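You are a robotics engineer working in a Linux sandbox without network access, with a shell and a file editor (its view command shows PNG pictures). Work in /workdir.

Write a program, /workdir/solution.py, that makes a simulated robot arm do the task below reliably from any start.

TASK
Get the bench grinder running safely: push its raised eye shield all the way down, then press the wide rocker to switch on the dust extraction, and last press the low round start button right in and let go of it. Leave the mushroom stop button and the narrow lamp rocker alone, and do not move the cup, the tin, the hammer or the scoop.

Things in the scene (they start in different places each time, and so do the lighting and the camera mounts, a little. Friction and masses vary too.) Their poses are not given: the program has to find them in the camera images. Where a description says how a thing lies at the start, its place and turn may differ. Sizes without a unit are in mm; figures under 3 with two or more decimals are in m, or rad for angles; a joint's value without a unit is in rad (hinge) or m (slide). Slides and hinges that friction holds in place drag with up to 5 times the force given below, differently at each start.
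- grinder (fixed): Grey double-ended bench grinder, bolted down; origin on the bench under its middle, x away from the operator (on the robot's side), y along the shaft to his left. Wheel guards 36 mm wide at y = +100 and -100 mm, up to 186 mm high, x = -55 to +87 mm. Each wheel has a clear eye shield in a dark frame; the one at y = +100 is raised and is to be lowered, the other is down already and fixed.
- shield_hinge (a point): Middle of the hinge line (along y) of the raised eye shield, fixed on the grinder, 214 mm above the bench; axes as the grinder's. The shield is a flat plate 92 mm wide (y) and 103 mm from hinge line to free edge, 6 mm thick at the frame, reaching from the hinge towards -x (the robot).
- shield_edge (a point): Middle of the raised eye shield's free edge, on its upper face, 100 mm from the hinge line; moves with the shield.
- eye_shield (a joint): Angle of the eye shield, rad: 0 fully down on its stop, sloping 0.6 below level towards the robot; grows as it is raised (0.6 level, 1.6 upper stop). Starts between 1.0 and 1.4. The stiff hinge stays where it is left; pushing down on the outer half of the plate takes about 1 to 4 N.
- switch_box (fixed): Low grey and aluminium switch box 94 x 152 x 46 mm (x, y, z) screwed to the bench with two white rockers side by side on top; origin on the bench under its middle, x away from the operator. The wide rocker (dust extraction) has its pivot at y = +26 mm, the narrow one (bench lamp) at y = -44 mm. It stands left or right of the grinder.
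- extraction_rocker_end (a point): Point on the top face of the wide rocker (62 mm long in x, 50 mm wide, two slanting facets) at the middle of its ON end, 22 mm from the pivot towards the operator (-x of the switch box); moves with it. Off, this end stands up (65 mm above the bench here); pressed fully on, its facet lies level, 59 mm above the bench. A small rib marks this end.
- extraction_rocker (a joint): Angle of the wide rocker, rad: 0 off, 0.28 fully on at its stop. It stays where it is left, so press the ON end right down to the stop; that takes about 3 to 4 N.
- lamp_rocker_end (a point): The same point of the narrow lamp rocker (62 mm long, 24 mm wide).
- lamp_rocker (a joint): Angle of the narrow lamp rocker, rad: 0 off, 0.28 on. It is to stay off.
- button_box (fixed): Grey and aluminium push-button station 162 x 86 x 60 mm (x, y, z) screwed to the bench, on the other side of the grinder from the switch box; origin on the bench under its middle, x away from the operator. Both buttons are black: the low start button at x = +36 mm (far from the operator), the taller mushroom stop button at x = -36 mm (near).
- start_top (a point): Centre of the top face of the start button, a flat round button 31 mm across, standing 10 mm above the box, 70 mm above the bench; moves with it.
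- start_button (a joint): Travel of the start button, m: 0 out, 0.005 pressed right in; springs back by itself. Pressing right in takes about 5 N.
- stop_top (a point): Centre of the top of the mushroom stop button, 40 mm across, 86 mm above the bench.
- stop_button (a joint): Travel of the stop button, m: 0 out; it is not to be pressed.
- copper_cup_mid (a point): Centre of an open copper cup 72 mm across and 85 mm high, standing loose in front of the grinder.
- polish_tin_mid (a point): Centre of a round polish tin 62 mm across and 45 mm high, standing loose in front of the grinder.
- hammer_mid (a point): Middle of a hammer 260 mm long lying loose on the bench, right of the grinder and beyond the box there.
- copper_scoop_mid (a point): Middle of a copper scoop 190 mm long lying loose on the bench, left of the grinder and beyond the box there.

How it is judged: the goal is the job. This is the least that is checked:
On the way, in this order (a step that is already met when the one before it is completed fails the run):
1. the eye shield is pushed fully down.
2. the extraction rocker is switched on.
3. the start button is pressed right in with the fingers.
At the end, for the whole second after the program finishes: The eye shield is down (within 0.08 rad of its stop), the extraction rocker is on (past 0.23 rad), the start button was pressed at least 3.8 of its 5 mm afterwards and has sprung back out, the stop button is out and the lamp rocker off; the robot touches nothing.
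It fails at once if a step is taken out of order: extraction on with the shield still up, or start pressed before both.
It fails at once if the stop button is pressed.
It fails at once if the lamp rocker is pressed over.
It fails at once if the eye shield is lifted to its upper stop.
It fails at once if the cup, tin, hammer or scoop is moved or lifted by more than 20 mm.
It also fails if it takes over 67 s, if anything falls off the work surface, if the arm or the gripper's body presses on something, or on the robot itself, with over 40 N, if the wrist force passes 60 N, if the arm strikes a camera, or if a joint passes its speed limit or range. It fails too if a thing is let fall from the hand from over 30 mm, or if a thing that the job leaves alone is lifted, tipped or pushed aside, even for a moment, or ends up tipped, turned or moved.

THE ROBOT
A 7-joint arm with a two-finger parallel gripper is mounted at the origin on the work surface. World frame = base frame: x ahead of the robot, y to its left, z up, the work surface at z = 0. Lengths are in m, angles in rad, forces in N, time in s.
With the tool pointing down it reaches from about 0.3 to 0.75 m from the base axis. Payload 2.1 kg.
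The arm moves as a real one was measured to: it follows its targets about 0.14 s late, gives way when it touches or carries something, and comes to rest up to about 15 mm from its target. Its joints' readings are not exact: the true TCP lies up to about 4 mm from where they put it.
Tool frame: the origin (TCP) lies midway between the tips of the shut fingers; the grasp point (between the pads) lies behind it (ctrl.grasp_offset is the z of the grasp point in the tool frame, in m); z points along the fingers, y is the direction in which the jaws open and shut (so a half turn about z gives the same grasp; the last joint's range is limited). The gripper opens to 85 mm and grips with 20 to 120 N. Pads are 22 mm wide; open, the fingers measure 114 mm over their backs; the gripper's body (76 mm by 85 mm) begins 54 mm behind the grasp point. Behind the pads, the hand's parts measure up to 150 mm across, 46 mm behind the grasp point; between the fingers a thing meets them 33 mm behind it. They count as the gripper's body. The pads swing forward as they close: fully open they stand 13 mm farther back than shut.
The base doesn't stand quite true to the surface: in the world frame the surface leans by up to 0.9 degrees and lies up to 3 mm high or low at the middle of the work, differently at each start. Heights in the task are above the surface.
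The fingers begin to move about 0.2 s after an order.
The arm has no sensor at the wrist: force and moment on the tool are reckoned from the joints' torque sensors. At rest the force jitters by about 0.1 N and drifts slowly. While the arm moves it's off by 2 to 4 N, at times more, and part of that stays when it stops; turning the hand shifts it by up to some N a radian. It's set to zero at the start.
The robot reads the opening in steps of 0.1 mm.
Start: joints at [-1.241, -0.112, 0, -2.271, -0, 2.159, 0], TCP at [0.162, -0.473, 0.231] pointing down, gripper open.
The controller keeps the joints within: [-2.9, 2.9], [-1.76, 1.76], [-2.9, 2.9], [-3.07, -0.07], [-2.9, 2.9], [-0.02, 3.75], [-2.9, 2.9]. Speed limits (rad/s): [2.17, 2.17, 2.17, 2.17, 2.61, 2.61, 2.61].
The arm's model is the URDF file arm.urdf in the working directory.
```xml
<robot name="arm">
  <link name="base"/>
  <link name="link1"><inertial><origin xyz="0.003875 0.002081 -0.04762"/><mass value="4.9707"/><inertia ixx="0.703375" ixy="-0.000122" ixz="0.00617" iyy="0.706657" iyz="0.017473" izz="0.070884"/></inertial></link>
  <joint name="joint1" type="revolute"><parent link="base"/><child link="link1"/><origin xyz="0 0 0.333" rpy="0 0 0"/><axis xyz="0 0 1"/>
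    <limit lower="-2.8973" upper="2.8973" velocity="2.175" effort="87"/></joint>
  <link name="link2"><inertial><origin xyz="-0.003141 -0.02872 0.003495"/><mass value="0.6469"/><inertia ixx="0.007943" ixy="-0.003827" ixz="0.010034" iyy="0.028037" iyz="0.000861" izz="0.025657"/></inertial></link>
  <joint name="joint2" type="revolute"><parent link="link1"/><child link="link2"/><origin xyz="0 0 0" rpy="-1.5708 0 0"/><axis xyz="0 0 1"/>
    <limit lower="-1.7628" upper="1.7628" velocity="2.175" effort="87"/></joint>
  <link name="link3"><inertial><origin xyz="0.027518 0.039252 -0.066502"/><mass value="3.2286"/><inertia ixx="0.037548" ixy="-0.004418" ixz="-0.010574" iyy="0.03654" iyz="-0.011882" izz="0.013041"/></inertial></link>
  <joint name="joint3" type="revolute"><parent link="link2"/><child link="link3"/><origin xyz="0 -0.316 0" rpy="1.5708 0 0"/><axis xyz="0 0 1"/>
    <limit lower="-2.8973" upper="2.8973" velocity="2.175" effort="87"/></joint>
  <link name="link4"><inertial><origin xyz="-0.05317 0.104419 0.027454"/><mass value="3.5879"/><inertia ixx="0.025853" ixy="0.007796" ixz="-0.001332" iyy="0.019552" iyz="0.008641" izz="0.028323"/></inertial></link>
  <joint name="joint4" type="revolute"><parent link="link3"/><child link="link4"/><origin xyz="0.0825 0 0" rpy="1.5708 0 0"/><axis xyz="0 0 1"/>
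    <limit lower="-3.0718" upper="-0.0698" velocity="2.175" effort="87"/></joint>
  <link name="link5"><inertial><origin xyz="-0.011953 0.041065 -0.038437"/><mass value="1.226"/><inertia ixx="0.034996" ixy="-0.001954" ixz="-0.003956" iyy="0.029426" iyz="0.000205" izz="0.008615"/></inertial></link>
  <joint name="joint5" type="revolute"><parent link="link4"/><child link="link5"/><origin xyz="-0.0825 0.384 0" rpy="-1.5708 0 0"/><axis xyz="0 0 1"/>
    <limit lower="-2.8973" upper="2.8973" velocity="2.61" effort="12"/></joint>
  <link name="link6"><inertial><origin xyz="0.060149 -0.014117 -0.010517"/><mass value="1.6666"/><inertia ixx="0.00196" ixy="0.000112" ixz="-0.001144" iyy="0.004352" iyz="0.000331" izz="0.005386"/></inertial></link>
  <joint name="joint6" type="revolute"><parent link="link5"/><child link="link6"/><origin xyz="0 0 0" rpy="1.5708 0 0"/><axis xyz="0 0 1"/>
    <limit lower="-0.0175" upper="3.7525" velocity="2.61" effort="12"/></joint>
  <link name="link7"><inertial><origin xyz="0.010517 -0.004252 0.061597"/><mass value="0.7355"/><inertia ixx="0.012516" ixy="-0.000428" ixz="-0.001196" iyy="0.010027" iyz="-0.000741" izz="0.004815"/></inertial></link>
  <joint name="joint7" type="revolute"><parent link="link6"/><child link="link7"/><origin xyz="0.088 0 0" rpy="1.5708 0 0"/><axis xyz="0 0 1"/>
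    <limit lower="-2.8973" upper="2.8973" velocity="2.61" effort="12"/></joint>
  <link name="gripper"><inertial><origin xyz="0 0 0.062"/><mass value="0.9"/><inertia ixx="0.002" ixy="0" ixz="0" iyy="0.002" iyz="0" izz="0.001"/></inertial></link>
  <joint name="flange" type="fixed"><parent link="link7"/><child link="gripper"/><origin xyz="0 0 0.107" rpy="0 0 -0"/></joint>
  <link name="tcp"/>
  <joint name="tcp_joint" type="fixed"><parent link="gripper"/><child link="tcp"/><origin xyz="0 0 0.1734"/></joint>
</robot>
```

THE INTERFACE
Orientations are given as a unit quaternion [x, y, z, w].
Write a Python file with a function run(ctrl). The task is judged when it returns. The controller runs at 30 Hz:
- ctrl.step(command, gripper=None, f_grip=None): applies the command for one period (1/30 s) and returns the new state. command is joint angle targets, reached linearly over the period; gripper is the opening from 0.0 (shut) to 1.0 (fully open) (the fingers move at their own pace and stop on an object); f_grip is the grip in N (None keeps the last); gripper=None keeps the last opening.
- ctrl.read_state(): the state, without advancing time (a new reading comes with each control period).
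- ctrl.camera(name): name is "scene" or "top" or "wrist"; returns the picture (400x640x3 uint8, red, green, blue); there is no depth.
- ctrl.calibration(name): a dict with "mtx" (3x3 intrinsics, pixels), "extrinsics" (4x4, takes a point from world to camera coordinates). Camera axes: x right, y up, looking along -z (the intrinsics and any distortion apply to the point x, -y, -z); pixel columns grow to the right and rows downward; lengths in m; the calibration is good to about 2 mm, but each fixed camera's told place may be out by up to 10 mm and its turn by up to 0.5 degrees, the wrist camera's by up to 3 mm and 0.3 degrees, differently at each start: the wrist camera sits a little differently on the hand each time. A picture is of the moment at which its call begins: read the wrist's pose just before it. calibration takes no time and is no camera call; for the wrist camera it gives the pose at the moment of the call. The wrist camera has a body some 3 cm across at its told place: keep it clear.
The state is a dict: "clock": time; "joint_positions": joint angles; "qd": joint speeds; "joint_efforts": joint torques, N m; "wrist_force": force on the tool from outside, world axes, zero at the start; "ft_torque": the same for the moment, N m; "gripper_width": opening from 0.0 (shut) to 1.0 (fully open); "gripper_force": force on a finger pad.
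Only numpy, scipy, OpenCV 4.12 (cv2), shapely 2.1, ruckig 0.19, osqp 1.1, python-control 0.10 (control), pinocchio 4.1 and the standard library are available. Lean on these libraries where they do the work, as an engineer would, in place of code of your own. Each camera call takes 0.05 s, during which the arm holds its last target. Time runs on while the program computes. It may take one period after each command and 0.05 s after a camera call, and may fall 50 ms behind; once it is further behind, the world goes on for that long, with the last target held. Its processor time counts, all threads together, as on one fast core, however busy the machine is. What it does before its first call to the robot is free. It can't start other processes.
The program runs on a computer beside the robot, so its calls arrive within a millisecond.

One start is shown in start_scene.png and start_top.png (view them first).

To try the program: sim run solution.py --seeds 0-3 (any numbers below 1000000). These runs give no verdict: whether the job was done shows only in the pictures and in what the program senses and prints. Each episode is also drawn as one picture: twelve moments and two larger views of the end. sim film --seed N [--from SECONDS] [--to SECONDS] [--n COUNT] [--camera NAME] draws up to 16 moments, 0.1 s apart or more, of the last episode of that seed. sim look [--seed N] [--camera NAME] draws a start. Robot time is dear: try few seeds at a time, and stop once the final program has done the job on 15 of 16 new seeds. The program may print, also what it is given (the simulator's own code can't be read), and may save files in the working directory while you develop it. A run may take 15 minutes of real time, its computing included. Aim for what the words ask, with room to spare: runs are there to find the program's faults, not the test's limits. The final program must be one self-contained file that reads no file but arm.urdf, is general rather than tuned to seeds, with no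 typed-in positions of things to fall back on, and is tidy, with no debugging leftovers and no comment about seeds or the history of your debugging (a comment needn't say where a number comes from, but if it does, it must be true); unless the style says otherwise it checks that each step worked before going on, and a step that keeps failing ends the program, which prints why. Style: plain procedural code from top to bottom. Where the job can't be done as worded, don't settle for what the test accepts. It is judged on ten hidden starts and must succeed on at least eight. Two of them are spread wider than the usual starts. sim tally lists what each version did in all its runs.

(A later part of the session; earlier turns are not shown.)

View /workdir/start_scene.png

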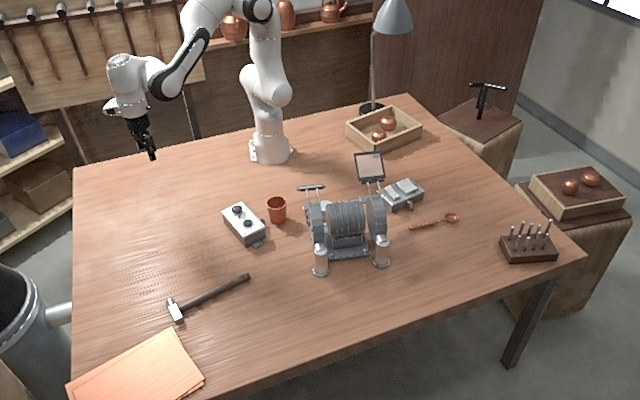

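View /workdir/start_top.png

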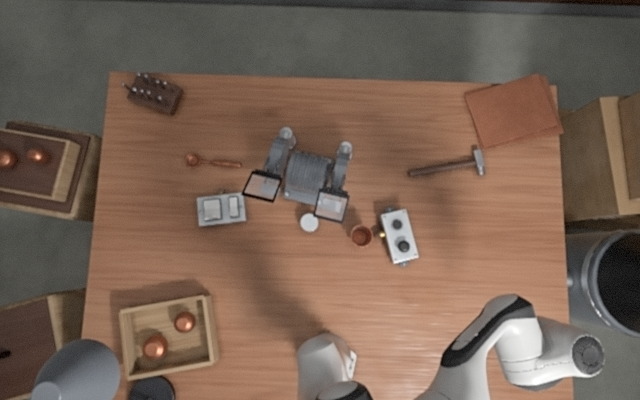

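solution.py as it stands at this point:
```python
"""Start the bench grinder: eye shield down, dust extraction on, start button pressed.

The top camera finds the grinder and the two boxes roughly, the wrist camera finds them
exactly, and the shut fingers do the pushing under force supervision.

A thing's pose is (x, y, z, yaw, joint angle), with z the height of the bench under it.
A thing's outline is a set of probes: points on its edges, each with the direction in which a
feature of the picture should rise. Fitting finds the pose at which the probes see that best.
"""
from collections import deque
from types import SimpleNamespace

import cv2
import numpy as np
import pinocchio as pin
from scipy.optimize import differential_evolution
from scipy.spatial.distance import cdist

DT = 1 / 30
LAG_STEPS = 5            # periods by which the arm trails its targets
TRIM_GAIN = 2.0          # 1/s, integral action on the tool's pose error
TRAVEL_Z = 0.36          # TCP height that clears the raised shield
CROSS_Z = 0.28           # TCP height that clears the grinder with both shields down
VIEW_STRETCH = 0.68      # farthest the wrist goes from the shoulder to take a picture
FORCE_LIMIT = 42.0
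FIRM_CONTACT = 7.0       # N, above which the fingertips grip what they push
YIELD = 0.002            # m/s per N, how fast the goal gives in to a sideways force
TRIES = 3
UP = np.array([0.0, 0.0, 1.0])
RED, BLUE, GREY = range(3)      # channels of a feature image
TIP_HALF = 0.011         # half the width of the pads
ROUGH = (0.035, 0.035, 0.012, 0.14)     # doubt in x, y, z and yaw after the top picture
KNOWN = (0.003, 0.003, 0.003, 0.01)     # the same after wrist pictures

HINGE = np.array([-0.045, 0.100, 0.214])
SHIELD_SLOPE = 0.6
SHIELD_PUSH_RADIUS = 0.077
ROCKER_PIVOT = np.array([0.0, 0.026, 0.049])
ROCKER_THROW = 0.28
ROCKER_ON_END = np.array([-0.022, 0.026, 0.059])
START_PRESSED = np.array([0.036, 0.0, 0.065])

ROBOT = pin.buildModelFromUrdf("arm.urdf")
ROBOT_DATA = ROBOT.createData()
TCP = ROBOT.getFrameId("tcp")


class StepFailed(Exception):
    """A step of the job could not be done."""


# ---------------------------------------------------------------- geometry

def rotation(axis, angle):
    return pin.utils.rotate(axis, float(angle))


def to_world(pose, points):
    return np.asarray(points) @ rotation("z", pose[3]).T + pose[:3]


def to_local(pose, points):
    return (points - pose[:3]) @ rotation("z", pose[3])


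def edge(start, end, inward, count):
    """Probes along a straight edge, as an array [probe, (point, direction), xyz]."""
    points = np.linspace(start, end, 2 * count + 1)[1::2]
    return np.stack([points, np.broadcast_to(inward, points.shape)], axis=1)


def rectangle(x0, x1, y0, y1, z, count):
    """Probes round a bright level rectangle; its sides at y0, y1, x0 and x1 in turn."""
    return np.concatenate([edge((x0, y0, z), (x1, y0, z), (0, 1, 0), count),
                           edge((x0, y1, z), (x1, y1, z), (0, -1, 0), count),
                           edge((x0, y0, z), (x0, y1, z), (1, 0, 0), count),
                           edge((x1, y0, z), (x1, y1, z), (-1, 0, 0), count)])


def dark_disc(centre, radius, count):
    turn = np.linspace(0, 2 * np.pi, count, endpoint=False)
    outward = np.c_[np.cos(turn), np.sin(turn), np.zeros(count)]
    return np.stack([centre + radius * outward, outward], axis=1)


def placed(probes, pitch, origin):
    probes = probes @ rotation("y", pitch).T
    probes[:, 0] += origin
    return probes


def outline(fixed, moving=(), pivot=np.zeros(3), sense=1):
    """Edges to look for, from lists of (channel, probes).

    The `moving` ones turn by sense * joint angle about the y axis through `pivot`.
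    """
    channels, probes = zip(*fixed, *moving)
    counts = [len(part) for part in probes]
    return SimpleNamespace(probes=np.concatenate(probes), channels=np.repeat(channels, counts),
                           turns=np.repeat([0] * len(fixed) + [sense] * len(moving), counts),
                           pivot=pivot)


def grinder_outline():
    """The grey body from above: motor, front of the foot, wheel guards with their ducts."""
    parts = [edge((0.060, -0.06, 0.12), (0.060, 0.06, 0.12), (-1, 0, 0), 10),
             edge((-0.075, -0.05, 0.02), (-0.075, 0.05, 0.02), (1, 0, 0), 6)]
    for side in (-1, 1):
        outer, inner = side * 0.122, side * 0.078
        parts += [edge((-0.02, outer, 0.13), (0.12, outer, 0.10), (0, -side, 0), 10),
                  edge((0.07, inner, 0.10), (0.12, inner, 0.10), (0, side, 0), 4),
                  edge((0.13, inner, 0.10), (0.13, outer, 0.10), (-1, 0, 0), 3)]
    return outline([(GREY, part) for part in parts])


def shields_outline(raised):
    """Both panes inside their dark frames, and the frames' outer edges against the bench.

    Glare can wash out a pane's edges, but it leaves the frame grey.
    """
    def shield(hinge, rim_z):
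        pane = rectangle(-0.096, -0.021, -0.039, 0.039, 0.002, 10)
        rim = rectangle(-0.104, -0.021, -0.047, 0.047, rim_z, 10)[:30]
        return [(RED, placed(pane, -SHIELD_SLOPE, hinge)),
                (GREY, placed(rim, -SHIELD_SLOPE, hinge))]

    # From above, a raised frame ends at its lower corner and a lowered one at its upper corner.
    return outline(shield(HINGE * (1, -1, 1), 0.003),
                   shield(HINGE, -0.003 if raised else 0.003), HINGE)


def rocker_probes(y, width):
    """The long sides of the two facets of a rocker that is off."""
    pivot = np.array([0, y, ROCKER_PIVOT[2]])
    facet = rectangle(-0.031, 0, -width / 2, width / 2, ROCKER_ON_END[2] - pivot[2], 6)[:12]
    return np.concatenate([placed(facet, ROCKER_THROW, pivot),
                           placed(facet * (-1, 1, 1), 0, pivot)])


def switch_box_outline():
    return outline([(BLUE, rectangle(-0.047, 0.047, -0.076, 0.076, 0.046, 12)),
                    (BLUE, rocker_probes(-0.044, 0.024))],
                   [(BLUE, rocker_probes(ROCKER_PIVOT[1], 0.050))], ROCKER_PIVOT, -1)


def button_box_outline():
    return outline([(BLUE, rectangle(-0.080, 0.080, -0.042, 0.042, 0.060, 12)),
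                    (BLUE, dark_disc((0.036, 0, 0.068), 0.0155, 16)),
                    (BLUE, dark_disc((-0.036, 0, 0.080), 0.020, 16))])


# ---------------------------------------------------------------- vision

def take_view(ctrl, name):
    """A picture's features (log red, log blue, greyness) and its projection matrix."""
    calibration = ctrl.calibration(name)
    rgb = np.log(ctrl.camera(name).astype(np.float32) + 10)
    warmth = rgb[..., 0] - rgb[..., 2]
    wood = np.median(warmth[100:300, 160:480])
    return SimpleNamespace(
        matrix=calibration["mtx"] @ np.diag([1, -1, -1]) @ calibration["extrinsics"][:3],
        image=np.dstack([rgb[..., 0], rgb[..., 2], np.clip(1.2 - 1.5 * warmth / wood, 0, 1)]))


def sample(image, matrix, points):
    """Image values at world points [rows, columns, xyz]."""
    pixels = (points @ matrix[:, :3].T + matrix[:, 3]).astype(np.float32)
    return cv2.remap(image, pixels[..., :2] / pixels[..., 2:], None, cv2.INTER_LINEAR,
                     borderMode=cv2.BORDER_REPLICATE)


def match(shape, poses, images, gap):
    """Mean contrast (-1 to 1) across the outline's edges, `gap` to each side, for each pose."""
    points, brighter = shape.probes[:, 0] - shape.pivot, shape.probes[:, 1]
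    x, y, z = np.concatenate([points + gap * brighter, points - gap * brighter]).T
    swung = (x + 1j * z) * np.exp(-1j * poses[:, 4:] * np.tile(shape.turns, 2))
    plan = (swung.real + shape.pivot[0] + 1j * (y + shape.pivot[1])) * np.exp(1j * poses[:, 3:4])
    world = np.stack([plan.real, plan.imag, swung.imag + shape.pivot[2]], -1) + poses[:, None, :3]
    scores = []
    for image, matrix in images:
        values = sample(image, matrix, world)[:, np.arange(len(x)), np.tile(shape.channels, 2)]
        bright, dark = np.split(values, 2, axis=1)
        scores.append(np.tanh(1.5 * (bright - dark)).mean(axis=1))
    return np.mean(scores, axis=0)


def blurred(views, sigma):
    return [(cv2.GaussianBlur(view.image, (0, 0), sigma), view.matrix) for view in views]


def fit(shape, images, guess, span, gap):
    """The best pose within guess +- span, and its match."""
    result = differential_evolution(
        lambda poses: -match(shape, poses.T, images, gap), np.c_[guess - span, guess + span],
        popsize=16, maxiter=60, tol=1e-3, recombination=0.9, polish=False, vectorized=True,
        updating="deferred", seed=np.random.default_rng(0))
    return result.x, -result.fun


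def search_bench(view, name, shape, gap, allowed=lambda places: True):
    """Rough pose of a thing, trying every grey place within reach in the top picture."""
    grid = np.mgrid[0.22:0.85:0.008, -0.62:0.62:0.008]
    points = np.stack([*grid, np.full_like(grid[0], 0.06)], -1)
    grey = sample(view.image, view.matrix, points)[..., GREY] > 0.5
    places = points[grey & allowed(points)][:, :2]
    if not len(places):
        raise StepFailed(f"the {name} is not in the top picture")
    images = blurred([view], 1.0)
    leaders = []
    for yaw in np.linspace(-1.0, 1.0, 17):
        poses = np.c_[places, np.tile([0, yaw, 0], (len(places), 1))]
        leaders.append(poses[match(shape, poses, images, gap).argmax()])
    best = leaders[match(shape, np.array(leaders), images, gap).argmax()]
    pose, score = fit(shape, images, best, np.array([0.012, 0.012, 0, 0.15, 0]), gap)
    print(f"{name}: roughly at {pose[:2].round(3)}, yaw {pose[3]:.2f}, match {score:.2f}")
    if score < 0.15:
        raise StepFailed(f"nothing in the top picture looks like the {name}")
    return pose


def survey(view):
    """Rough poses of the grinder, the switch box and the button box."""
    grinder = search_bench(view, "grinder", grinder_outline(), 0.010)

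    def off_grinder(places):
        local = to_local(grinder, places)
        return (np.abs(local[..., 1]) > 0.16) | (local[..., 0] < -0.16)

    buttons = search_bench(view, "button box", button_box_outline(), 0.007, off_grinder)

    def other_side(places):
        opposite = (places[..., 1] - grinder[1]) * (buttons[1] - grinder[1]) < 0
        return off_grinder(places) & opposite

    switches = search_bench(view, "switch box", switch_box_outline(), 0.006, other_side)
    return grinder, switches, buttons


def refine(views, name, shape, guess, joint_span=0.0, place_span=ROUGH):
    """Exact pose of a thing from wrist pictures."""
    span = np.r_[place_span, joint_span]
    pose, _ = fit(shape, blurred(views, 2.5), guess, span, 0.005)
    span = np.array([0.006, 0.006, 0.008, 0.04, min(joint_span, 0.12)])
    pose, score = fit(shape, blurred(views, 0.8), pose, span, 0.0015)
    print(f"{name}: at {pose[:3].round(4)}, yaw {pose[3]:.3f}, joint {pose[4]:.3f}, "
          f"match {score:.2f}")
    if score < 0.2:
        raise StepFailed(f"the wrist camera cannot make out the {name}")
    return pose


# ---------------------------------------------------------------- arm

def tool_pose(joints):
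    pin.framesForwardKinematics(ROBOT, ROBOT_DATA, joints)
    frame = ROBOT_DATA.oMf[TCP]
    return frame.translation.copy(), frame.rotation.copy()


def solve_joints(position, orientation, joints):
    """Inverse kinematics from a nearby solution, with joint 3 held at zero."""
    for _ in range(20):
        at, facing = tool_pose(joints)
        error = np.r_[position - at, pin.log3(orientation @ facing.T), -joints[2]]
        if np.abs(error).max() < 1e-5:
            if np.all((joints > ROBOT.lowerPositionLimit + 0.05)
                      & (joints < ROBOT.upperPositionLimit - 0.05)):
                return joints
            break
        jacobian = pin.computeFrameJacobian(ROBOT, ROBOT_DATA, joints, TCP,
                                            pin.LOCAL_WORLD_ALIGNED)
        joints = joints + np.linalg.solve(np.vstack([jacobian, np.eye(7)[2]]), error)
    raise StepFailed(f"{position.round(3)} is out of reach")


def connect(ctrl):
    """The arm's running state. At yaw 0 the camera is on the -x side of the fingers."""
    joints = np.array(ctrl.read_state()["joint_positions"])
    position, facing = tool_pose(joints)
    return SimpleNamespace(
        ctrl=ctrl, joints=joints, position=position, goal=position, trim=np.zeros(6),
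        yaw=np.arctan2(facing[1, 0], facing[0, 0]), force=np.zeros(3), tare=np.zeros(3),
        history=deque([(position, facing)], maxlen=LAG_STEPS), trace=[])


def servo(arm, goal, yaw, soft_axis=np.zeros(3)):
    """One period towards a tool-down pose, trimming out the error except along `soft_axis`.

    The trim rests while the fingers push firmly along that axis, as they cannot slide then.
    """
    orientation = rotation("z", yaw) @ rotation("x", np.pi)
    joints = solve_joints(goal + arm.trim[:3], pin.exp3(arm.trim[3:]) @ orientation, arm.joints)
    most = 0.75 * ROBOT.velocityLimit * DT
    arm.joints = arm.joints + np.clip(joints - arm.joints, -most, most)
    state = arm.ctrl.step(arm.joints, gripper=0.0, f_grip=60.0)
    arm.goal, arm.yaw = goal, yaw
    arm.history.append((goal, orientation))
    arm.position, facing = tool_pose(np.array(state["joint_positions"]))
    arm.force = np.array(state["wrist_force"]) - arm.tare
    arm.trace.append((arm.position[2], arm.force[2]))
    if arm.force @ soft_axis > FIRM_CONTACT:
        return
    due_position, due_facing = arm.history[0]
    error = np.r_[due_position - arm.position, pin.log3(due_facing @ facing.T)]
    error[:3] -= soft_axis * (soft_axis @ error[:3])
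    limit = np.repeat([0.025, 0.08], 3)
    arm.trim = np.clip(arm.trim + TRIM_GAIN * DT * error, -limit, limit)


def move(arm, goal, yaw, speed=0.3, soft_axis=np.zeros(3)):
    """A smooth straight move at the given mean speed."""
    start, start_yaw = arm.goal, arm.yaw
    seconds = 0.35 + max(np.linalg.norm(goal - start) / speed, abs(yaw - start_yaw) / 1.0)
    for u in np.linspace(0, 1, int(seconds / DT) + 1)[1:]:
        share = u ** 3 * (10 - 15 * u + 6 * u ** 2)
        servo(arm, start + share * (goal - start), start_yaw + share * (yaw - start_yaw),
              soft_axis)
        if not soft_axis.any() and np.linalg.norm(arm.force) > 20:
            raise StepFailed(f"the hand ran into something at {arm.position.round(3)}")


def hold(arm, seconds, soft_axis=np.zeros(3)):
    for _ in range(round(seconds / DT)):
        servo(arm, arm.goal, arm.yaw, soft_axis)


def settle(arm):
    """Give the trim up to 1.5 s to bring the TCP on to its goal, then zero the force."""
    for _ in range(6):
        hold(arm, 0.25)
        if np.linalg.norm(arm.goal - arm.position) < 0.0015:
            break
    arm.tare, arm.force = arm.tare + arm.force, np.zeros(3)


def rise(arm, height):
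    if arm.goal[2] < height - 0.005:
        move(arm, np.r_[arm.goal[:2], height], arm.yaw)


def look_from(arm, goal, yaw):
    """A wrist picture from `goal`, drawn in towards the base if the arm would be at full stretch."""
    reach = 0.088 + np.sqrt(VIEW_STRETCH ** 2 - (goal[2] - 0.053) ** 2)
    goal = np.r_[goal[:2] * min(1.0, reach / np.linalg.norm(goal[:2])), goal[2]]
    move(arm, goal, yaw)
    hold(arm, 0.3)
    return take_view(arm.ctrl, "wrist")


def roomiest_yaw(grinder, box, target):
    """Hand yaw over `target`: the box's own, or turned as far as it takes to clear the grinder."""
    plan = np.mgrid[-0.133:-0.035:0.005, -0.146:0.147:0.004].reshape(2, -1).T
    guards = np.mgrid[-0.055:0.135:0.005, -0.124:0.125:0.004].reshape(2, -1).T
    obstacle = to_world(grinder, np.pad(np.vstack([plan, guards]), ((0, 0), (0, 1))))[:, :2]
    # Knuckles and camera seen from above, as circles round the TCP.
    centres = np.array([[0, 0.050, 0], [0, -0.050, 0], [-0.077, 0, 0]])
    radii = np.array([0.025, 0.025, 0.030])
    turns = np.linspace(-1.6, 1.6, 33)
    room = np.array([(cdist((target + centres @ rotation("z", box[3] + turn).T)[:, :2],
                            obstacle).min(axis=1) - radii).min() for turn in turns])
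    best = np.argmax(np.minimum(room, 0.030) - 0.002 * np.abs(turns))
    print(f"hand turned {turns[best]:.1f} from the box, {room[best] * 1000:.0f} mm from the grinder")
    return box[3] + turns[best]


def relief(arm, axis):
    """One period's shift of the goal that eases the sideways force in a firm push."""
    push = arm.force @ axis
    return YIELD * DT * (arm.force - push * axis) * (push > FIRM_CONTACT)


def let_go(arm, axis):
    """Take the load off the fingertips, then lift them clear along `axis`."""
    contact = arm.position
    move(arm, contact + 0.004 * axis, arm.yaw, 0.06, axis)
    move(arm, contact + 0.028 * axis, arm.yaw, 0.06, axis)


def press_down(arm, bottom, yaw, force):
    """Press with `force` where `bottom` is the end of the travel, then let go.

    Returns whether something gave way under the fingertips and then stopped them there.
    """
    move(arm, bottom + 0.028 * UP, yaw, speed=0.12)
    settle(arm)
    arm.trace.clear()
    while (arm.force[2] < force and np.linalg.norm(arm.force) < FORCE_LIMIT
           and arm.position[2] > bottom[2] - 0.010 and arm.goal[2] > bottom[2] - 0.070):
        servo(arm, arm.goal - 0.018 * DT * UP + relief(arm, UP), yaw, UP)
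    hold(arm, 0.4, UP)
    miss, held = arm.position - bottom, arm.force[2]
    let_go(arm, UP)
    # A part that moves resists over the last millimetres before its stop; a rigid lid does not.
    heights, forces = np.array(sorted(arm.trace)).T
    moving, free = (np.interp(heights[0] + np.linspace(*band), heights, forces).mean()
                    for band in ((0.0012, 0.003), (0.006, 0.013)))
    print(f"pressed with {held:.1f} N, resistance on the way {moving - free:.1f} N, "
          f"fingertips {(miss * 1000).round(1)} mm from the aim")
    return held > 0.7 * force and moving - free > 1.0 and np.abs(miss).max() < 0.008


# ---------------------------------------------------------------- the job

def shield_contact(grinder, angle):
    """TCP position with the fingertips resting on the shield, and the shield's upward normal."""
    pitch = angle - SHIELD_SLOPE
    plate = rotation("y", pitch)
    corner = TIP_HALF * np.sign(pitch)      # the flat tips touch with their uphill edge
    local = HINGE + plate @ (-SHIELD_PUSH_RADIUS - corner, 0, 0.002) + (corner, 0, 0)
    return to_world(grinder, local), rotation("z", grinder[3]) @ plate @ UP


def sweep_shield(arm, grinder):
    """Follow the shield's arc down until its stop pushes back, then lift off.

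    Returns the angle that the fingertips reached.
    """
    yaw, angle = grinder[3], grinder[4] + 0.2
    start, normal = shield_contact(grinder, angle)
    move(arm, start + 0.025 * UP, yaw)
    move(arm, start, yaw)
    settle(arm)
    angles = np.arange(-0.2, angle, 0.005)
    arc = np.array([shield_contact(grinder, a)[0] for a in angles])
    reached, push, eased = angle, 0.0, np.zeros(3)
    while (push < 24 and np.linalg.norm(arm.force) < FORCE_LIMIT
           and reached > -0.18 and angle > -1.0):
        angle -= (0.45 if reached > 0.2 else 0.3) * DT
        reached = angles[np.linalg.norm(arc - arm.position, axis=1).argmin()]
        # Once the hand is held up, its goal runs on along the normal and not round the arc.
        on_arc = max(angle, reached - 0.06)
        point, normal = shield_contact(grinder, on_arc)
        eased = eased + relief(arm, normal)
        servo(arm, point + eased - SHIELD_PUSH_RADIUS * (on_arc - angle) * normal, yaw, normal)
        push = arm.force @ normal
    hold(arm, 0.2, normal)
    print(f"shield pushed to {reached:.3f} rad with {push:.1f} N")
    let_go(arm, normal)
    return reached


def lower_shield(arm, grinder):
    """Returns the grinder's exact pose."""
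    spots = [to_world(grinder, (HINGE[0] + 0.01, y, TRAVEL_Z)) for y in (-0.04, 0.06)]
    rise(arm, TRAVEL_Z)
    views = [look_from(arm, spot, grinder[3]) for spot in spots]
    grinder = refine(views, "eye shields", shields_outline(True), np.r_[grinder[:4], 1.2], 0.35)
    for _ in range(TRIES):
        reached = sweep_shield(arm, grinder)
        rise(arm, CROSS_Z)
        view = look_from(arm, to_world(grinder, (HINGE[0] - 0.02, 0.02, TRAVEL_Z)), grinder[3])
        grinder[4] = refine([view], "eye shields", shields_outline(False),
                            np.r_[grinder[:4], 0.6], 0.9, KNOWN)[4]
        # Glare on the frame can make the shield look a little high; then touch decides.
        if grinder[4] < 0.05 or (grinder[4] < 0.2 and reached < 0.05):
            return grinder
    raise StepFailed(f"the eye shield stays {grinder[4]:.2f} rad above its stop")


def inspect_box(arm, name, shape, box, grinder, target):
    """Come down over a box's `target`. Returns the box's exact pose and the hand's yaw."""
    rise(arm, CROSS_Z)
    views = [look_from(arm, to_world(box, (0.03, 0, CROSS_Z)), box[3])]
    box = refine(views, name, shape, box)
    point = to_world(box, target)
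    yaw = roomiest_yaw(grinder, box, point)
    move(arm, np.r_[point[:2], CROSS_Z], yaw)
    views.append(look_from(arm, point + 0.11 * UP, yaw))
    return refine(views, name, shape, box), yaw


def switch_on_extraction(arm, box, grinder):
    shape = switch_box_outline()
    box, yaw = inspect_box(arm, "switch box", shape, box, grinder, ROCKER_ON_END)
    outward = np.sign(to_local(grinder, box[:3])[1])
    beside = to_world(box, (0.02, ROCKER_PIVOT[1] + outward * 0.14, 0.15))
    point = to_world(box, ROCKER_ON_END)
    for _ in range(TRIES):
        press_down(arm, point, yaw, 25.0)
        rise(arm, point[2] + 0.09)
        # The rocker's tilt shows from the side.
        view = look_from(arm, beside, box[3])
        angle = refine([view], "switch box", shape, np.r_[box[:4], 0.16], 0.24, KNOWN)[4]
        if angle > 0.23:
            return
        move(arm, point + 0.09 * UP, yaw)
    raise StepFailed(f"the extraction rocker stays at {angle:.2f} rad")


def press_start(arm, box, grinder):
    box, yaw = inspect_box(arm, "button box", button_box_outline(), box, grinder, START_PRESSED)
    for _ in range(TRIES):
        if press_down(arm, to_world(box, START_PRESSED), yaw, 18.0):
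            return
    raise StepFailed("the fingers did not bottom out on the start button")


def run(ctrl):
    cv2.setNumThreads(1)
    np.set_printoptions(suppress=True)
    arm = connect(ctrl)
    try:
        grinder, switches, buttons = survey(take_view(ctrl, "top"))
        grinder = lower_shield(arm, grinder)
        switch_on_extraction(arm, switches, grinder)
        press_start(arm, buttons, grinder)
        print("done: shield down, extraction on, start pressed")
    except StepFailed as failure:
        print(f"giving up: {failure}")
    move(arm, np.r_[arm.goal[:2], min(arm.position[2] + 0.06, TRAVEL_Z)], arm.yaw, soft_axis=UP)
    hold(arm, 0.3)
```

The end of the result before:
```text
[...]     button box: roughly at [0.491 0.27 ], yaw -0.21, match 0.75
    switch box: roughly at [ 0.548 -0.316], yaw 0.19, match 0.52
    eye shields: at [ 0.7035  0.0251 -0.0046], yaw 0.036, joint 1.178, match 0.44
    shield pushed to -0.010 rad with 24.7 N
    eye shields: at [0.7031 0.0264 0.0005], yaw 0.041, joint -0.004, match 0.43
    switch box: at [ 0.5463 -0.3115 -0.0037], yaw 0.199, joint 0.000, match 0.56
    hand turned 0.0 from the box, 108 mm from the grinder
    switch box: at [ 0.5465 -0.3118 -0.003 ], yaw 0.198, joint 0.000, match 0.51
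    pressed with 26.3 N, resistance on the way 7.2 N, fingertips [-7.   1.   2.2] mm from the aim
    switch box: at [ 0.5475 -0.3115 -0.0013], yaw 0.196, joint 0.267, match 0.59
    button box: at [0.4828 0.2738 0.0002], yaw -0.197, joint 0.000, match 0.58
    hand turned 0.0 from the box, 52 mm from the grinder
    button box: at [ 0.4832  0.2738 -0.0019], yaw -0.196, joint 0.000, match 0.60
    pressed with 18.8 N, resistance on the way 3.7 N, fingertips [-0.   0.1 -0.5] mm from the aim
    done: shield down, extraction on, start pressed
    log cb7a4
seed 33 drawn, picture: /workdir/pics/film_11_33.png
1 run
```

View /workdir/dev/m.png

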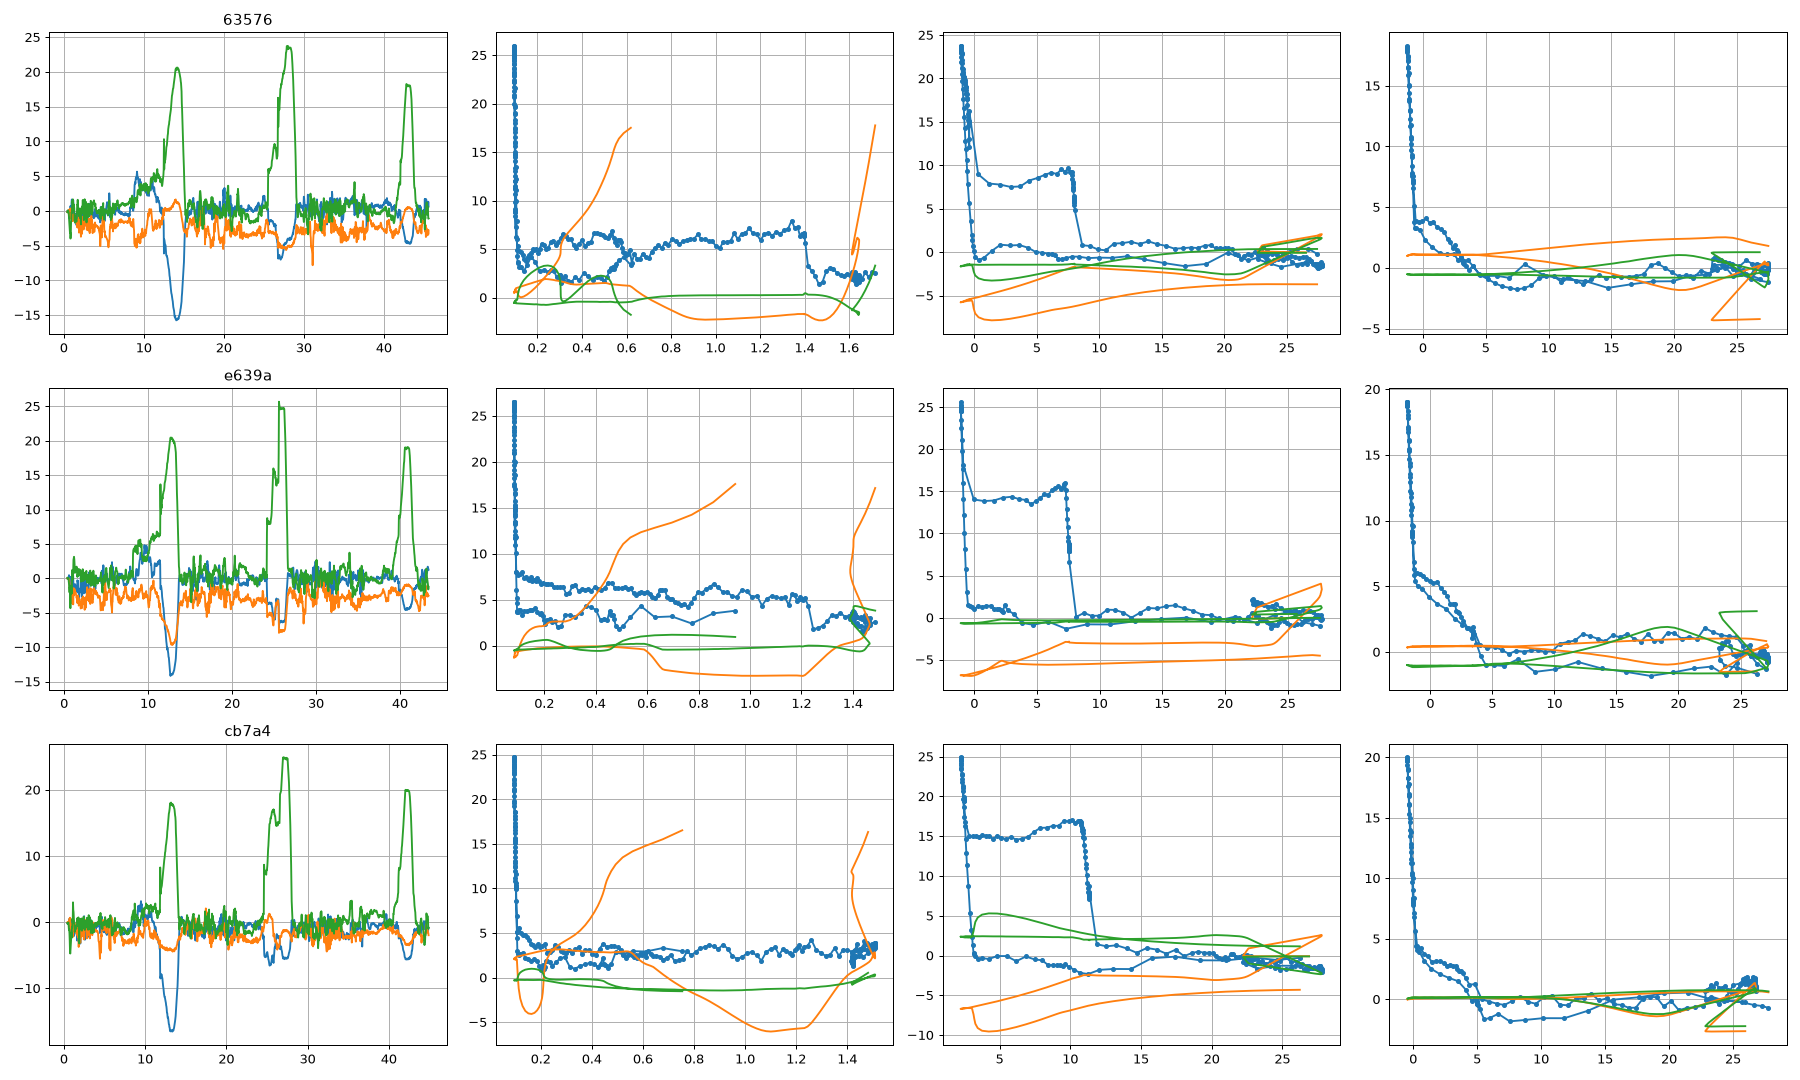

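```bash
cd /workdir; python - <<'E'
s=open('solution.py').read()
def R(a,b):
    global s
    assert a in s,a
    s=s.replace(a,b)
def B(a,b,t):
    global s
    i=s.index(a);j=s.index(b,i);s=s[:i]+t+s[j:]
R("Returns whether something gave way under the fingertips and then stopped them there.","Returns whether the fingertips were stopped there. `arm.trace` then covers this press.")
B("    # A part that moves resists","# -----",'''    print(f"pressed with {held:.1f} N, fingertips {(miss * 1000).round(1)} mm from the aim")
    return held > 0.7 * force and np.abs(miss).max() < 0.008


def spring_force(trace):
    """How hard a spring pushed back just above the bottom of a press, from (height, force) pairs."""
    heights, forces = np.array(sorted(trace)).T
    sprung, free = (np.interp(heights[0] + np.linspace(*band), heights, forces).mean()
                    for band in ((0.0012, 0.003), (0.006, 0.013)))
    return sprung - free


''')
R('''        if press_down(arm, to_world(box, START_PRESSED), yaw, 18.0):
''','''        stopped = press_down(arm, to_world(box, START_PRESSED), yaw, 18.0)
        spring = spring_force(arm.trace)        # tells the button from the rigid lid round it
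        print(f"start button's spring: {spring:.1f} N")
        if stopped and spring > 1.0:
''')
R("point, yaw, 25.0)","point, yaw, 28.0)")
open('solution.py','w').write(s)
E
cat solution.py; awk 'length>100{print FILENAME": "FNR}' solution.py
```

```text
"""Start the bench grinder: eye shield down, dust extraction on, start button pressed.

The top camera finds the grinder and the two boxes roughly, the wrist camera finds them
exactly, and the shut fingers do the pushing under force supervision.

A thing's pose is (x, y, z, yaw, joint angle), with z the height of the bench under it.
A thing's outline is a set of probes: points on its edges, each with the direction in which a
feature of the picture should rise. Fitting finds the pose at which the probes see that best.
"""
from collections import deque
from types import SimpleNamespace

import cv2
import numpy as np
import pinocchio as pin
from scipy.optimize import differential_evolution
from scipy.spatial.distance import cdist

DT = 1 / 30
LAG_STEPS = 5            # periods by which the arm trails its targets
TRIM_GAIN = 2.0          # 1/s, integral action on the tool's pose error
TRAVEL_Z = 0.36          # TCP height that clears the raised shield
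CROSS_Z = 0.28           # TCP height that clears the grinder with both shields down
VIEW_STRETCH = 0.68      # farthest the wrist goes from the shoulder to take a picture
FORCE_LIMIT = 42.0
FIRM_CONTACT = 7.0       # N, above which the fingertips grip what they push
YIELD = 0.002            # m/s per N, how fast the goal gives in to a sideways force
TRIES = 3
UP = np.array([0.0, 0.0, 1.0])
RED, BLUE, GREY = range(3)      # channels of a feature image
TIP_HALF = 0.011         # half the width of the pads
ROUGH = (0.035, 0.035, 0.012, 0.14)     # doubt in x, y, z and yaw after the top picture
KNOWN = (0.003, 0.003, 0.003, 0.01)     # the same after wrist pictures

HINGE = np.array([-0.045, 0.100, 0.214])
SHIELD_SLOPE = 0.6
SHIELD_PUSH_RADIUS = 0.077
ROCKER_PIVOT = np.array([0.0, 0.026, 0.049])
ROCKER_THROW = 0.28
ROCKER_ON_END = np.array([-0.022, 0.026, 0.059])
START_PRESSED = np.array([0.036, 0.0, 0.065])

ROBOT = pin.buildModelFromUrdf("arm.urdf")
ROBOT_DATA = ROBOT.createData()
TCP = ROBOT.getFrameId("tcp")


class StepFailed(Exception):
    """A step of the job could not be done."""


# ---------------------------------------------------------------- geometry

def rotation(axis, angle):
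    return pin.utils.rotate(axis, float(angle))


def to_world(pose, points):
    return np.asarray(points) @ rotation("z", pose[3]).T + pose[:3]


def to_local(pose, points):
    return (points - pose[:3]) @ rotation("z", pose[3])


def edge(start, end, inward, count):
    """Probes along a straight edge, as an array [probe, (point, direction), xyz]."""
    points = np.linspace(start, end, 2 * count + 1)[1::2]
    return np.stack([points, np.broadcast_to(inward, points.shape)], axis=1)


def rectangle(x0, x1, y0, y1, z, count):
    """Probes round a bright level rectangle; its sides at y0, y1, x0 and x1 in turn."""
    return np.concatenate([edge((x0, y0, z), (x1, y0, z), (0, 1, 0), count),
                           edge((x0, y1, z), (x1, y1, z), (0, -1, 0), count),
                           edge((x0, y0, z), (x0, y1, z), (1, 0, 0), count),
                           edge((x1, y0, z), (x1, y1, z), (-1, 0, 0), count)])


def dark_disc(centre, radius, count):
    turn = np.linspace(0, 2 * np.pi, count, endpoint=False)
    outward = np.c_[np.cos(turn), np.sin(turn), np.zeros(count)]
    return np.stack([centre + radius * outward, outward], axis=1)


def placed(probes, pitch, origin):
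    probes = probes @ rotation("y", pitch).T
    probes[:, 0] += origin
    return probes


def outline(fixed, moving=(), pivot=np.zeros(3), sense=1):
    """Edges to look for, from lists of (channel, probes).

    The `moving` ones turn by sense * joint angle about the y axis through `pivot`.
    """
    channels, probes = zip(*fixed, *moving)
    counts = [len(part) for part in probes]
    return SimpleNamespace(probes=np.concatenate(probes), channels=np.repeat(channels, counts),
                           turns=np.repeat([0] * len(fixed) + [sense] * len(moving), counts),
                           pivot=pivot)


def grinder_outline():
    """The grey body from above: motor, front of the foot, wheel guards with their ducts."""
    parts = [edge((0.060, -0.06, 0.12), (0.060, 0.06, 0.12), (-1, 0, 0), 10),
             edge((-0.075, -0.05, 0.02), (-0.075, 0.05, 0.02), (1, 0, 0), 6)]
    for side in (-1, 1):
        outer, inner = side * 0.122, side * 0.078
        parts += [edge((-0.02, outer, 0.13), (0.12, outer, 0.10), (0, -side, 0), 10),
                  edge((0.07, inner, 0.10), (0.12, inner, 0.10), (0, side, 0), 4),
                  edge((0.13, inner, 0.10), (0.13, outer, 0.10), (-1, 0, 0), 3)]
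    return outline([(GREY, part) for part in parts])


def shields_outline(raised):
    """Both panes inside their dark frames, and the frames' outer edges against the bench.

    Glare can wash out a pane's edges, but it leaves the frame grey.
    """
    def shield(hinge, rim_z):
        pane = rectangle(-0.096, -0.021, -0.039, 0.039, 0.002, 10)
        rim = rectangle(-0.104, -0.021, -0.047, 0.047, rim_z, 10)[:30]
        return [(RED, placed(pane, -SHIELD_SLOPE, hinge)),
                (GREY, placed(rim, -SHIELD_SLOPE, hinge))]

    # From above, a raised frame ends at its lower corner and a lowered one at its upper corner.
    return outline(shield(HINGE * (1, -1, 1), 0.003),
                   shield(HINGE, -0.003 if raised else 0.003), HINGE)


def rocker_probes(y, width):
    """The long sides of the two facets of a rocker that is off."""
    pivot = np.array([0, y, ROCKER_PIVOT[2]])
    facet = rectangle(-0.031, 0, -width / 2, width / 2, ROCKER_ON_END[2] - pivot[2], 6)[:12]
    return np.concatenate([placed(facet, ROCKER_THROW, pivot),
                           placed(facet * (-1, 1, 1), 0, pivot)])


def switch_box_outline():
    return outline([(BLUE, rectangle(-0.047, 0.047, -0.076, 0.076, 0.046, 12)),
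                    (BLUE, rocker_probes(-0.044, 0.024))],
                   [(BLUE, rocker_probes(ROCKER_PIVOT[1], 0.050))], ROCKER_PIVOT, -1)


def button_box_outline():
    return outline([(BLUE, rectangle(-0.080, 0.080, -0.042, 0.042, 0.060, 12)),
                    (BLUE, dark_disc((0.036, 0, 0.068), 0.0155, 16)),
                    (BLUE, dark_disc((-0.036, 0, 0.080), 0.020, 16))])


# ---------------------------------------------------------------- vision

def take_view(ctrl, name):
    """A picture's features (log red, log blue, greyness) and its projection matrix."""
    calibration = ctrl.calibration(name)
    rgb = np.log(ctrl.camera(name).astype(np.float32) + 10)
    warmth = rgb[..., 0] - rgb[..., 2]
    wood = np.median(warmth[100:300, 160:480])
    return SimpleNamespace(
        matrix=calibration["mtx"] @ np.diag([1, -1, -1]) @ calibration["extrinsics"][:3],
        image=np.dstack([rgb[..., 0], rgb[..., 2], np.clip(1.2 - 1.5 * warmth / wood, 0, 1)]))


def sample(image, matrix, points):
    """Image values at world points [rows, columns, xyz]."""
    pixels = (points @ matrix[:, :3].T + matrix[:, 3]).astype(np.float32)
    return cv2.remap(image, pixels[..., :2] / pixels[..., 2:], None, cv2.INTER_LINEAR,
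                     borderMode=cv2.BORDER_REPLICATE)


def match(shape, poses, images, gap):
    """Mean contrast (-1 to 1) across the outline's edges, `gap` to each side, for each pose."""
    points, brighter = shape.probes[:, 0] - shape.pivot, shape.probes[:, 1]
    x, y, z = np.concatenate([points + gap * brighter, points - gap * brighter]).T
    swung = (x + 1j * z) * np.exp(-1j * poses[:, 4:] * np.tile(shape.turns, 2))
    plan = (swung.real + shape.pivot[0] + 1j * (y + shape.pivot[1])) * np.exp(1j * poses[:, 3:4])
    world = np.stack([plan.real, plan.imag, swung.imag + shape.pivot[2]], -1) + poses[:, None, :3]
    scores = []
    for image, matrix in images:
        values = sample(image, matrix, world)[:, np.arange(len(x)), np.tile(shape.channels, 2)]
        bright, dark = np.split(values, 2, axis=1)
        scores.append(np.tanh(1.5 * (bright - dark)).mean(axis=1))
    return np.mean(scores, axis=0)


def blurred(views, sigma):
    return [(cv2.GaussianBlur(view.image, (0, 0), sigma), view.matrix) for view in views]


def fit(shape, images, guess, span, gap):
    """The best pose within guess +- span, and its match."""
    result = differential_evolution(
        lambda poses: -match(shape, poses.T, images, gap), np.c_[guess - span, guess + span],
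        popsize=16, maxiter=60, tol=1e-3, recombination=0.9, polish=False, vectorized=True,
        updating="deferred", seed=np.random.default_rng(0))
    return result.x, -result.fun


def search_bench(view, name, shape, gap, allowed=lambda places: True):
    """Rough pose of a thing, trying every grey place within reach in the top picture."""
    grid = np.mgrid[0.22:0.85:0.008, -0.62:0.62:0.008]
    points = np.stack([*grid, np.full_like(grid[0], 0.06)], -1)
    grey = sample(view.image, view.matrix, points)[..., GREY] > 0.5
    places = points[grey & allowed(points)][:, :2]
    if not len(places):
        raise StepFailed(f"the {name} is not in the top picture")
    images = blurred([view], 1.0)
    leaders = []
    for yaw in np.linspace(-1.0, 1.0, 17):
        poses = np.c_[places, np.tile([0, yaw, 0], (len(places), 1))]
        leaders.append(poses[match(shape, poses, images, gap).argmax()])
    best = leaders[match(shape, np.array(leaders), images, gap).argmax()]
    pose, score = fit(shape, images, best, np.array([0.012, 0.012, 0, 0.15, 0]), gap)
    print(f"{name}: roughly at {pose[:2].round(3)}, yaw {pose[3]:.2f}, match {score:.2f}")
    if score < 0.15:
        raise StepFailed(f"nothing in the top picture looks like the {name}")
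    return pose


def survey(view):
    """Rough poses of the grinder, the switch box and the button box."""
    grinder = search_bench(view, "grinder", grinder_outline(), 0.010)

    def off_grinder(places):
        local = to_local(grinder, places)
        return (np.abs(local[..., 1]) > 0.16) | (local[..., 0] < -0.16)

    buttons = search_bench(view, "button box", button_box_outline(), 0.007, off_grinder)

    def other_side(places):
        opposite = (places[..., 1] - grinder[1]) * (buttons[1] - grinder[1]) < 0
        return off_grinder(places) & opposite

    switches = search_bench(view, "switch box", switch_box_outline(), 0.006, other_side)
    return grinder, switches, buttons


def refine(views, name, shape, guess, joint_span=0.0, place_span=ROUGH):
    """Exact pose of a thing from wrist pictures."""
    span = np.r_[place_span, joint_span]
    pose, _ = fit(shape, blurred(views, 2.5), guess, span, 0.005)
    span = np.array([0.006, 0.006, 0.008, 0.04, min(joint_span, 0.12)])
    pose, score = fit(shape, blurred(views, 0.8), pose, span, 0.0015)
    print(f"{name}: at {pose[:3].round(4)}, yaw {pose[3]:.3f}, joint {pose[4]:.3f}, "
          f"match {score:.2f}")
    if score < 0.2:
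        raise StepFailed(f"the wrist camera cannot make out the {name}")
    return pose


# ---------------------------------------------------------------- arm

def tool_pose(joints):
    pin.framesForwardKinematics(ROBOT, ROBOT_DATA, joints)
    frame = ROBOT_DATA.oMf[TCP]
    return frame.translation.copy(), frame.rotation.copy()


def solve_joints(position, orientation, joints):
    """Inverse kinematics from a nearby solution, with joint 3 held at zero."""
    for _ in range(20):
        at, facing = tool_pose(joints)
        error = np.r_[position - at, pin.log3(orientation @ facing.T), -joints[2]]
        if np.abs(error).max() < 1e-5:
            if np.all((joints > ROBOT.lowerPositionLimit + 0.05)
                      & (joints < ROBOT.upperPositionLimit - 0.05)):
                return joints
            break
        jacobian = pin.computeFrameJacobian(ROBOT, ROBOT_DATA, joints, TCP,
                                            pin.LOCAL_WORLD_ALIGNED)
        joints = joints + np.linalg.solve(np.vstack([jacobian, np.eye(7)[2]]), error)
    raise StepFailed(f"{position.round(3)} is out of reach")


def connect(ctrl):
    """The arm's running state. At yaw 0 the camera is on the -x side of the fingers."""
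    joints = np.array(ctrl.read_state()["joint_positions"])
    position, facing = tool_pose(joints)
    return SimpleNamespace(
        ctrl=ctrl, joints=joints, position=position, goal=position, trim=np.zeros(6),
        yaw=np.arctan2(facing[1, 0], facing[0, 0]), force=np.zeros(3), tare=np.zeros(3),
        history=deque([(position, facing)], maxlen=LAG_STEPS), trace=[])


def servo(arm, goal, yaw, soft_axis=np.zeros(3)):
    """One period towards a tool-down pose, trimming out the error except along `soft_axis`.

    The trim rests while the fingers push firmly along that axis, as they cannot slide then.
    """
    orientation = rotation("z", yaw) @ rotation("x", np.pi)
    joints = solve_joints(goal + arm.trim[:3], pin.exp3(arm.trim[3:]) @ orientation, arm.joints)
    most = 0.75 * ROBOT.velocityLimit * DT
    arm.joints = arm.joints + np.clip(joints - arm.joints, -most, most)
    state = arm.ctrl.step(arm.joints, gripper=0.0, f_grip=60.0)
    arm.goal, arm.yaw = goal, yaw
    arm.history.append((goal, orientation))
    arm.position, facing = tool_pose(np.array(state["joint_positions"]))
    arm.force = np.array(state["wrist_force"]) - arm.tare
    arm.trace.append((arm.position[2], arm.force[2]))
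    if arm.force @ soft_axis > FIRM_CONTACT:
        return
    due_position, due_facing = arm.history[0]
    error = np.r_[due_position - arm.position, pin.log3(due_facing @ facing.T)]
    error[:3] -= soft_axis * (soft_axis @ error[:3])
    limit = np.repeat([0.025, 0.08], 3)
    arm.trim = np.clip(arm.trim + TRIM_GAIN * DT * error, -limit, limit)


def move(arm, goal, yaw, speed=0.3, soft_axis=np.zeros(3)):
    """A smooth straight move at the given mean speed."""
    start, start_yaw = arm.goal, arm.yaw
    seconds = 0.35 + max(np.linalg.norm(goal - start) / speed, abs(yaw - start_yaw) / 1.0)
    for u in np.linspace(0, 1, int(seconds / DT) + 1)[1:]:
        share = u ** 3 * (10 - 15 * u + 6 * u ** 2)
        servo(arm, start + share * (goal - start), start_yaw + share * (yaw - start_yaw),
              soft_axis)
        if not soft_axis.any() and np.linalg.norm(arm.force) > 20:
            raise StepFailed(f"the hand ran into something at {arm.position.round(3)}")


def hold(arm, seconds, soft_axis=np.zeros(3)):
    for _ in range(round(seconds / DT)):
        servo(arm, arm.goal, arm.yaw, soft_axis)


def settle(arm):
    """Give the trim up to 1.5 s to bring the TCP on to its goal, then zero the force."""
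    for _ in range(6):
        hold(arm, 0.25)
        if np.linalg.norm(arm.goal - arm.position) < 0.0015:
            break
    arm.tare, arm.force = arm.tare + arm.force, np.zeros(3)


def rise(arm, height):
    if arm.goal[2] < height - 0.005:
        move(arm, np.r_[arm.goal[:2], height], arm.yaw)


def look_from(arm, goal, yaw):
    """A wrist picture from `goal`, drawn in towards the base if the arm would be at full stretch."""
    reach = 0.088 + np.sqrt(VIEW_STRETCH ** 2 - (goal[2] - 0.053) ** 2)
    goal = np.r_[goal[:2] * min(1.0, reach / np.linalg.norm(goal[:2])), goal[2]]
    move(arm, goal, yaw)
    hold(arm, 0.3)
    return take_view(arm.ctrl, "wrist")


def roomiest_yaw(grinder, box, target):
    """Hand yaw over `target`: the box's own, or turned as far as it takes to clear the grinder."""
    plan = np.mgrid[-0.133:-0.035:0.005, -0.146:0.147:0.004].reshape(2, -1).T
    guards = np.mgrid[-0.055:0.135:0.005, -0.124:0.125:0.004].reshape(2, -1).T
    obstacle = to_world(grinder, np.pad(np.vstack([plan, guards]), ((0, 0), (0, 1))))[:, :2]
    # Knuckles and camera seen from above, as circles round the TCP.
    centres = np.array([[0, 0.050, 0], [0, -0.050, 0], [-0.077, 0, 0]])
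    radii = np.array([0.025, 0.025, 0.030])
    turns = np.linspace(-1.6, 1.6, 33)
    room = np.array([(cdist((target + centres @ rotation("z", box[3] + turn).T)[:, :2],
                            obstacle).min(axis=1) - radii).min() for turn in turns])
    best = np.argmax(np.minimum(room, 0.030) - 0.002 * np.abs(turns))
    print(f"hand turned {turns[best]:.1f} from the box, {room[best] * 1000:.0f} mm from the grinder")
    return box[3] + turns[best]


def relief(arm, axis):
    """One period's shift of the goal that eases the sideways force in a firm push."""
    push = arm.force @ axis
    return YIELD * DT * (arm.force - push * axis) * (push > FIRM_CONTACT)


def let_go(arm, axis):
    """Take the load off the fingertips, then lift them clear along `axis`."""
    contact = arm.position
    move(arm, contact + 0.004 * axis, arm.yaw, 0.06, axis)
    move(arm, contact + 0.028 * axis, arm.yaw, 0.06, axis)


def press_down(arm, bottom, yaw, force):
    """Press with `force` where `bottom` is the end of the travel, then let go.

    Returns whether the fingertips were stopped there. `arm.trace` then covers this press.
    """
    move(arm, bottom + 0.028 * UP, yaw, speed=0.12)
    settle(arm)
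    arm.trace.clear()
    while (arm.force[2] < force and np.linalg.norm(arm.force) < FORCE_LIMIT
           and arm.position[2] > bottom[2] - 0.010 and arm.goal[2] > bottom[2] - 0.070):
        servo(arm, arm.goal - 0.018 * DT * UP + relief(arm, UP), yaw, UP)
    hold(arm, 0.4, UP)
    miss, held = arm.position - bottom, arm.force[2]
    let_go(arm, UP)
    print(f"pressed with {held:.1f} N, fingertips {(miss * 1000).round(1)} mm from the aim")
    return held > 0.7 * force and np.abs(miss).max() < 0.008


def spring_force(trace):
    """How hard a spring pushed back just above the bottom of a press, from (height, force) pairs."""
    heights, forces = np.array(sorted(trace)).T
    sprung, free = (np.interp(heights[0] + np.linspace(*band), heights, forces).mean()
                    for band in ((0.0012, 0.003), (0.006, 0.013)))
    return sprung - free


# ---------------------------------------------------------------- the job

def shield_contact(grinder, angle):
    """TCP position with the fingertips resting on the shield, and the shield's upward normal."""
    pitch = angle - SHIELD_SLOPE
    plate = rotation("y", pitch)
    corner = TIP_HALF * np.sign(pitch)      # the flat tips touch with their uphill edge
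    local = HINGE + plate @ (-SHIELD_PUSH_RADIUS - corner, 0, 0.002) + (corner, 0, 0)
    return to_world(grinder, local), rotation("z", grinder[3]) @ plate @ UP


def sweep_shield(arm, grinder):
    """Follow the shield's arc down until its stop pushes back, then lift off.

    Returns the angle that the fingertips reached.
    """
    yaw, angle = grinder[3], grinder[4] + 0.2
    start, normal = shield_contact(grinder, angle)
    move(arm, start + 0.025 * UP, yaw)
    move(arm, start, yaw)
    settle(arm)
    angles = np.arange(-0.2, angle, 0.005)
    arc = np.array([shield_contact(grinder, a)[0] for a in angles])
    reached, push, eased = angle, 0.0, np.zeros(3)
    while (push < 24 and np.linalg.norm(arm.force) < FORCE_LIMIT
           and reached > -0.18 and angle > -1.0):
        angle -= (0.45 if reached > 0.2 else 0.3) * DT
        reached = angles[np.linalg.norm(arc - arm.position, axis=1).argmin()]
        # Once the hand is held up, its goal runs on along the normal and not round the arc.
        on_arc = max(angle, reached - 0.06)
        point, normal = shield_contact(grinder, on_arc)
        eased = eased + relief(arm, normal)
        servo(arm, point + eased - SHIELD_PUSH_RADIUS * (on_arc - angle) * normal, yaw, normal)
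        push = arm.force @ normal
    hold(arm, 0.2, normal)
    print(f"shield pushed to {reached:.3f} rad with {push:.1f} N")
    let_go(arm, normal)
    return reached


def lower_shield(arm, grinder):
    """Returns the grinder's exact pose."""
    spots = [to_world(grinder, (HINGE[0] + 0.01, y, TRAVEL_Z)) for y in (-0.04, 0.06)]
    rise(arm, TRAVEL_Z)
    views = [look_from(arm, spot, grinder[3]) for spot in spots]
    grinder = refine(views, "eye shields", shields_outline(True), np.r_[grinder[:4], 1.2], 0.35)
    for _ in range(TRIES):
        reached = sweep_shield(arm, grinder)
        rise(arm, CROSS_Z)
        view = look_from(arm, to_world(grinder, (HINGE[0] - 0.02, 0.02, TRAVEL_Z)), grinder[3])
        grinder[4] = refine([view], "eye shields", shields_outline(False),
                            np.r_[grinder[:4], 0.6], 0.9, KNOWN)[4]
        # Glare on the frame can make the shield look a little high; then touch decides.
        if grinder[4] < 0.05 or (grinder[4] < 0.2 and reached < 0.05):
            return grinder
    raise StepFailed(f"the eye shield stays {grinder[4]:.2f} rad above its stop")


def inspect_box(arm, name, shape, box, grinder, target):
    """Come down over a box's `target`. Returns the box's exact pose and the hand's yaw."""
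    rise(arm, CROSS_Z)
    views = [look_from(arm, to_world(box, (0.03, 0, CROSS_Z)), box[3])]
    box = refine(views, name, shape, box)
    point = to_world(box, target)
    yaw = roomiest_yaw(grinder, box, point)
    move(arm, np.r_[point[:2], CROSS_Z], yaw)
    views.append(look_from(arm, point + 0.11 * UP, yaw))
    return refine(views, name, shape, box), yaw


def switch_on_extraction(arm, box, grinder):
    shape = switch_box_outline()
    box, yaw = inspect_box(arm, "switch box", shape, box, grinder, ROCKER_ON_END)
    outward = np.sign(to_local(grinder, box[:3])[1])
    beside = to_world(box, (0.02, ROCKER_PIVOT[1] + outward * 0.14, 0.15))
    point = to_world(box, ROCKER_ON_END)
    for _ in range(TRIES):
        press_down(arm, point, yaw, 28.0)
        rise(arm, point[2] + 0.09)
        # The rocker's tilt shows from the side.
        view = look_from(arm, beside, box[3])
        angle = refine([view], "switch box", shape, np.r_[box[:4], 0.16], 0.24, KNOWN)[4]
        if angle > 0.23:
            return
        move(arm, point + 0.09 * UP, yaw)
    raise StepFailed(f"the extraction rocker stays at {angle:.2f} rad")


def press_start(arm, box, grinder):
    box, yaw = inspect_box(arm, "button box", button_box_outline(), box, grinder, START_PRESSED)
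    for _ in range(TRIES):
        stopped = press_down(arm, to_world(box, START_PRESSED), yaw, 18.0)
        spring = spring_force(arm.trace)        # tells the button from the rigid lid round it
        print(f"start button's spring: {spring:.1f} N")
        if stopped and spring > 1.0:
            return
    raise StepFailed("the fingers did not bottom out on the start button")


def run(ctrl):
    cv2.setNumThreads(1)
    np.set_printoptions(suppress=True)
    arm = connect(ctrl)
    try:
        grinder, switches, buttons = survey(take_view(ctrl, "top"))
        grinder = lower_shield(arm, grinder)
        switch_on_extraction(arm, switches, grinder)
        press_start(arm, buttons, grinder)
        print("done: shield down, extraction on, start pressed")
    except StepFailed as failure:
        print(f"giving up: {failure}")
    move(arm, np.r_[arm.goal[:2], min(arm.position[2] + 0.06, TRAVEL_Z)], arm.yaw, soft_axis=UP)
    hold(arm, 0.3)
solution.py: 342
solution.py: 362
solution.py: 398
```

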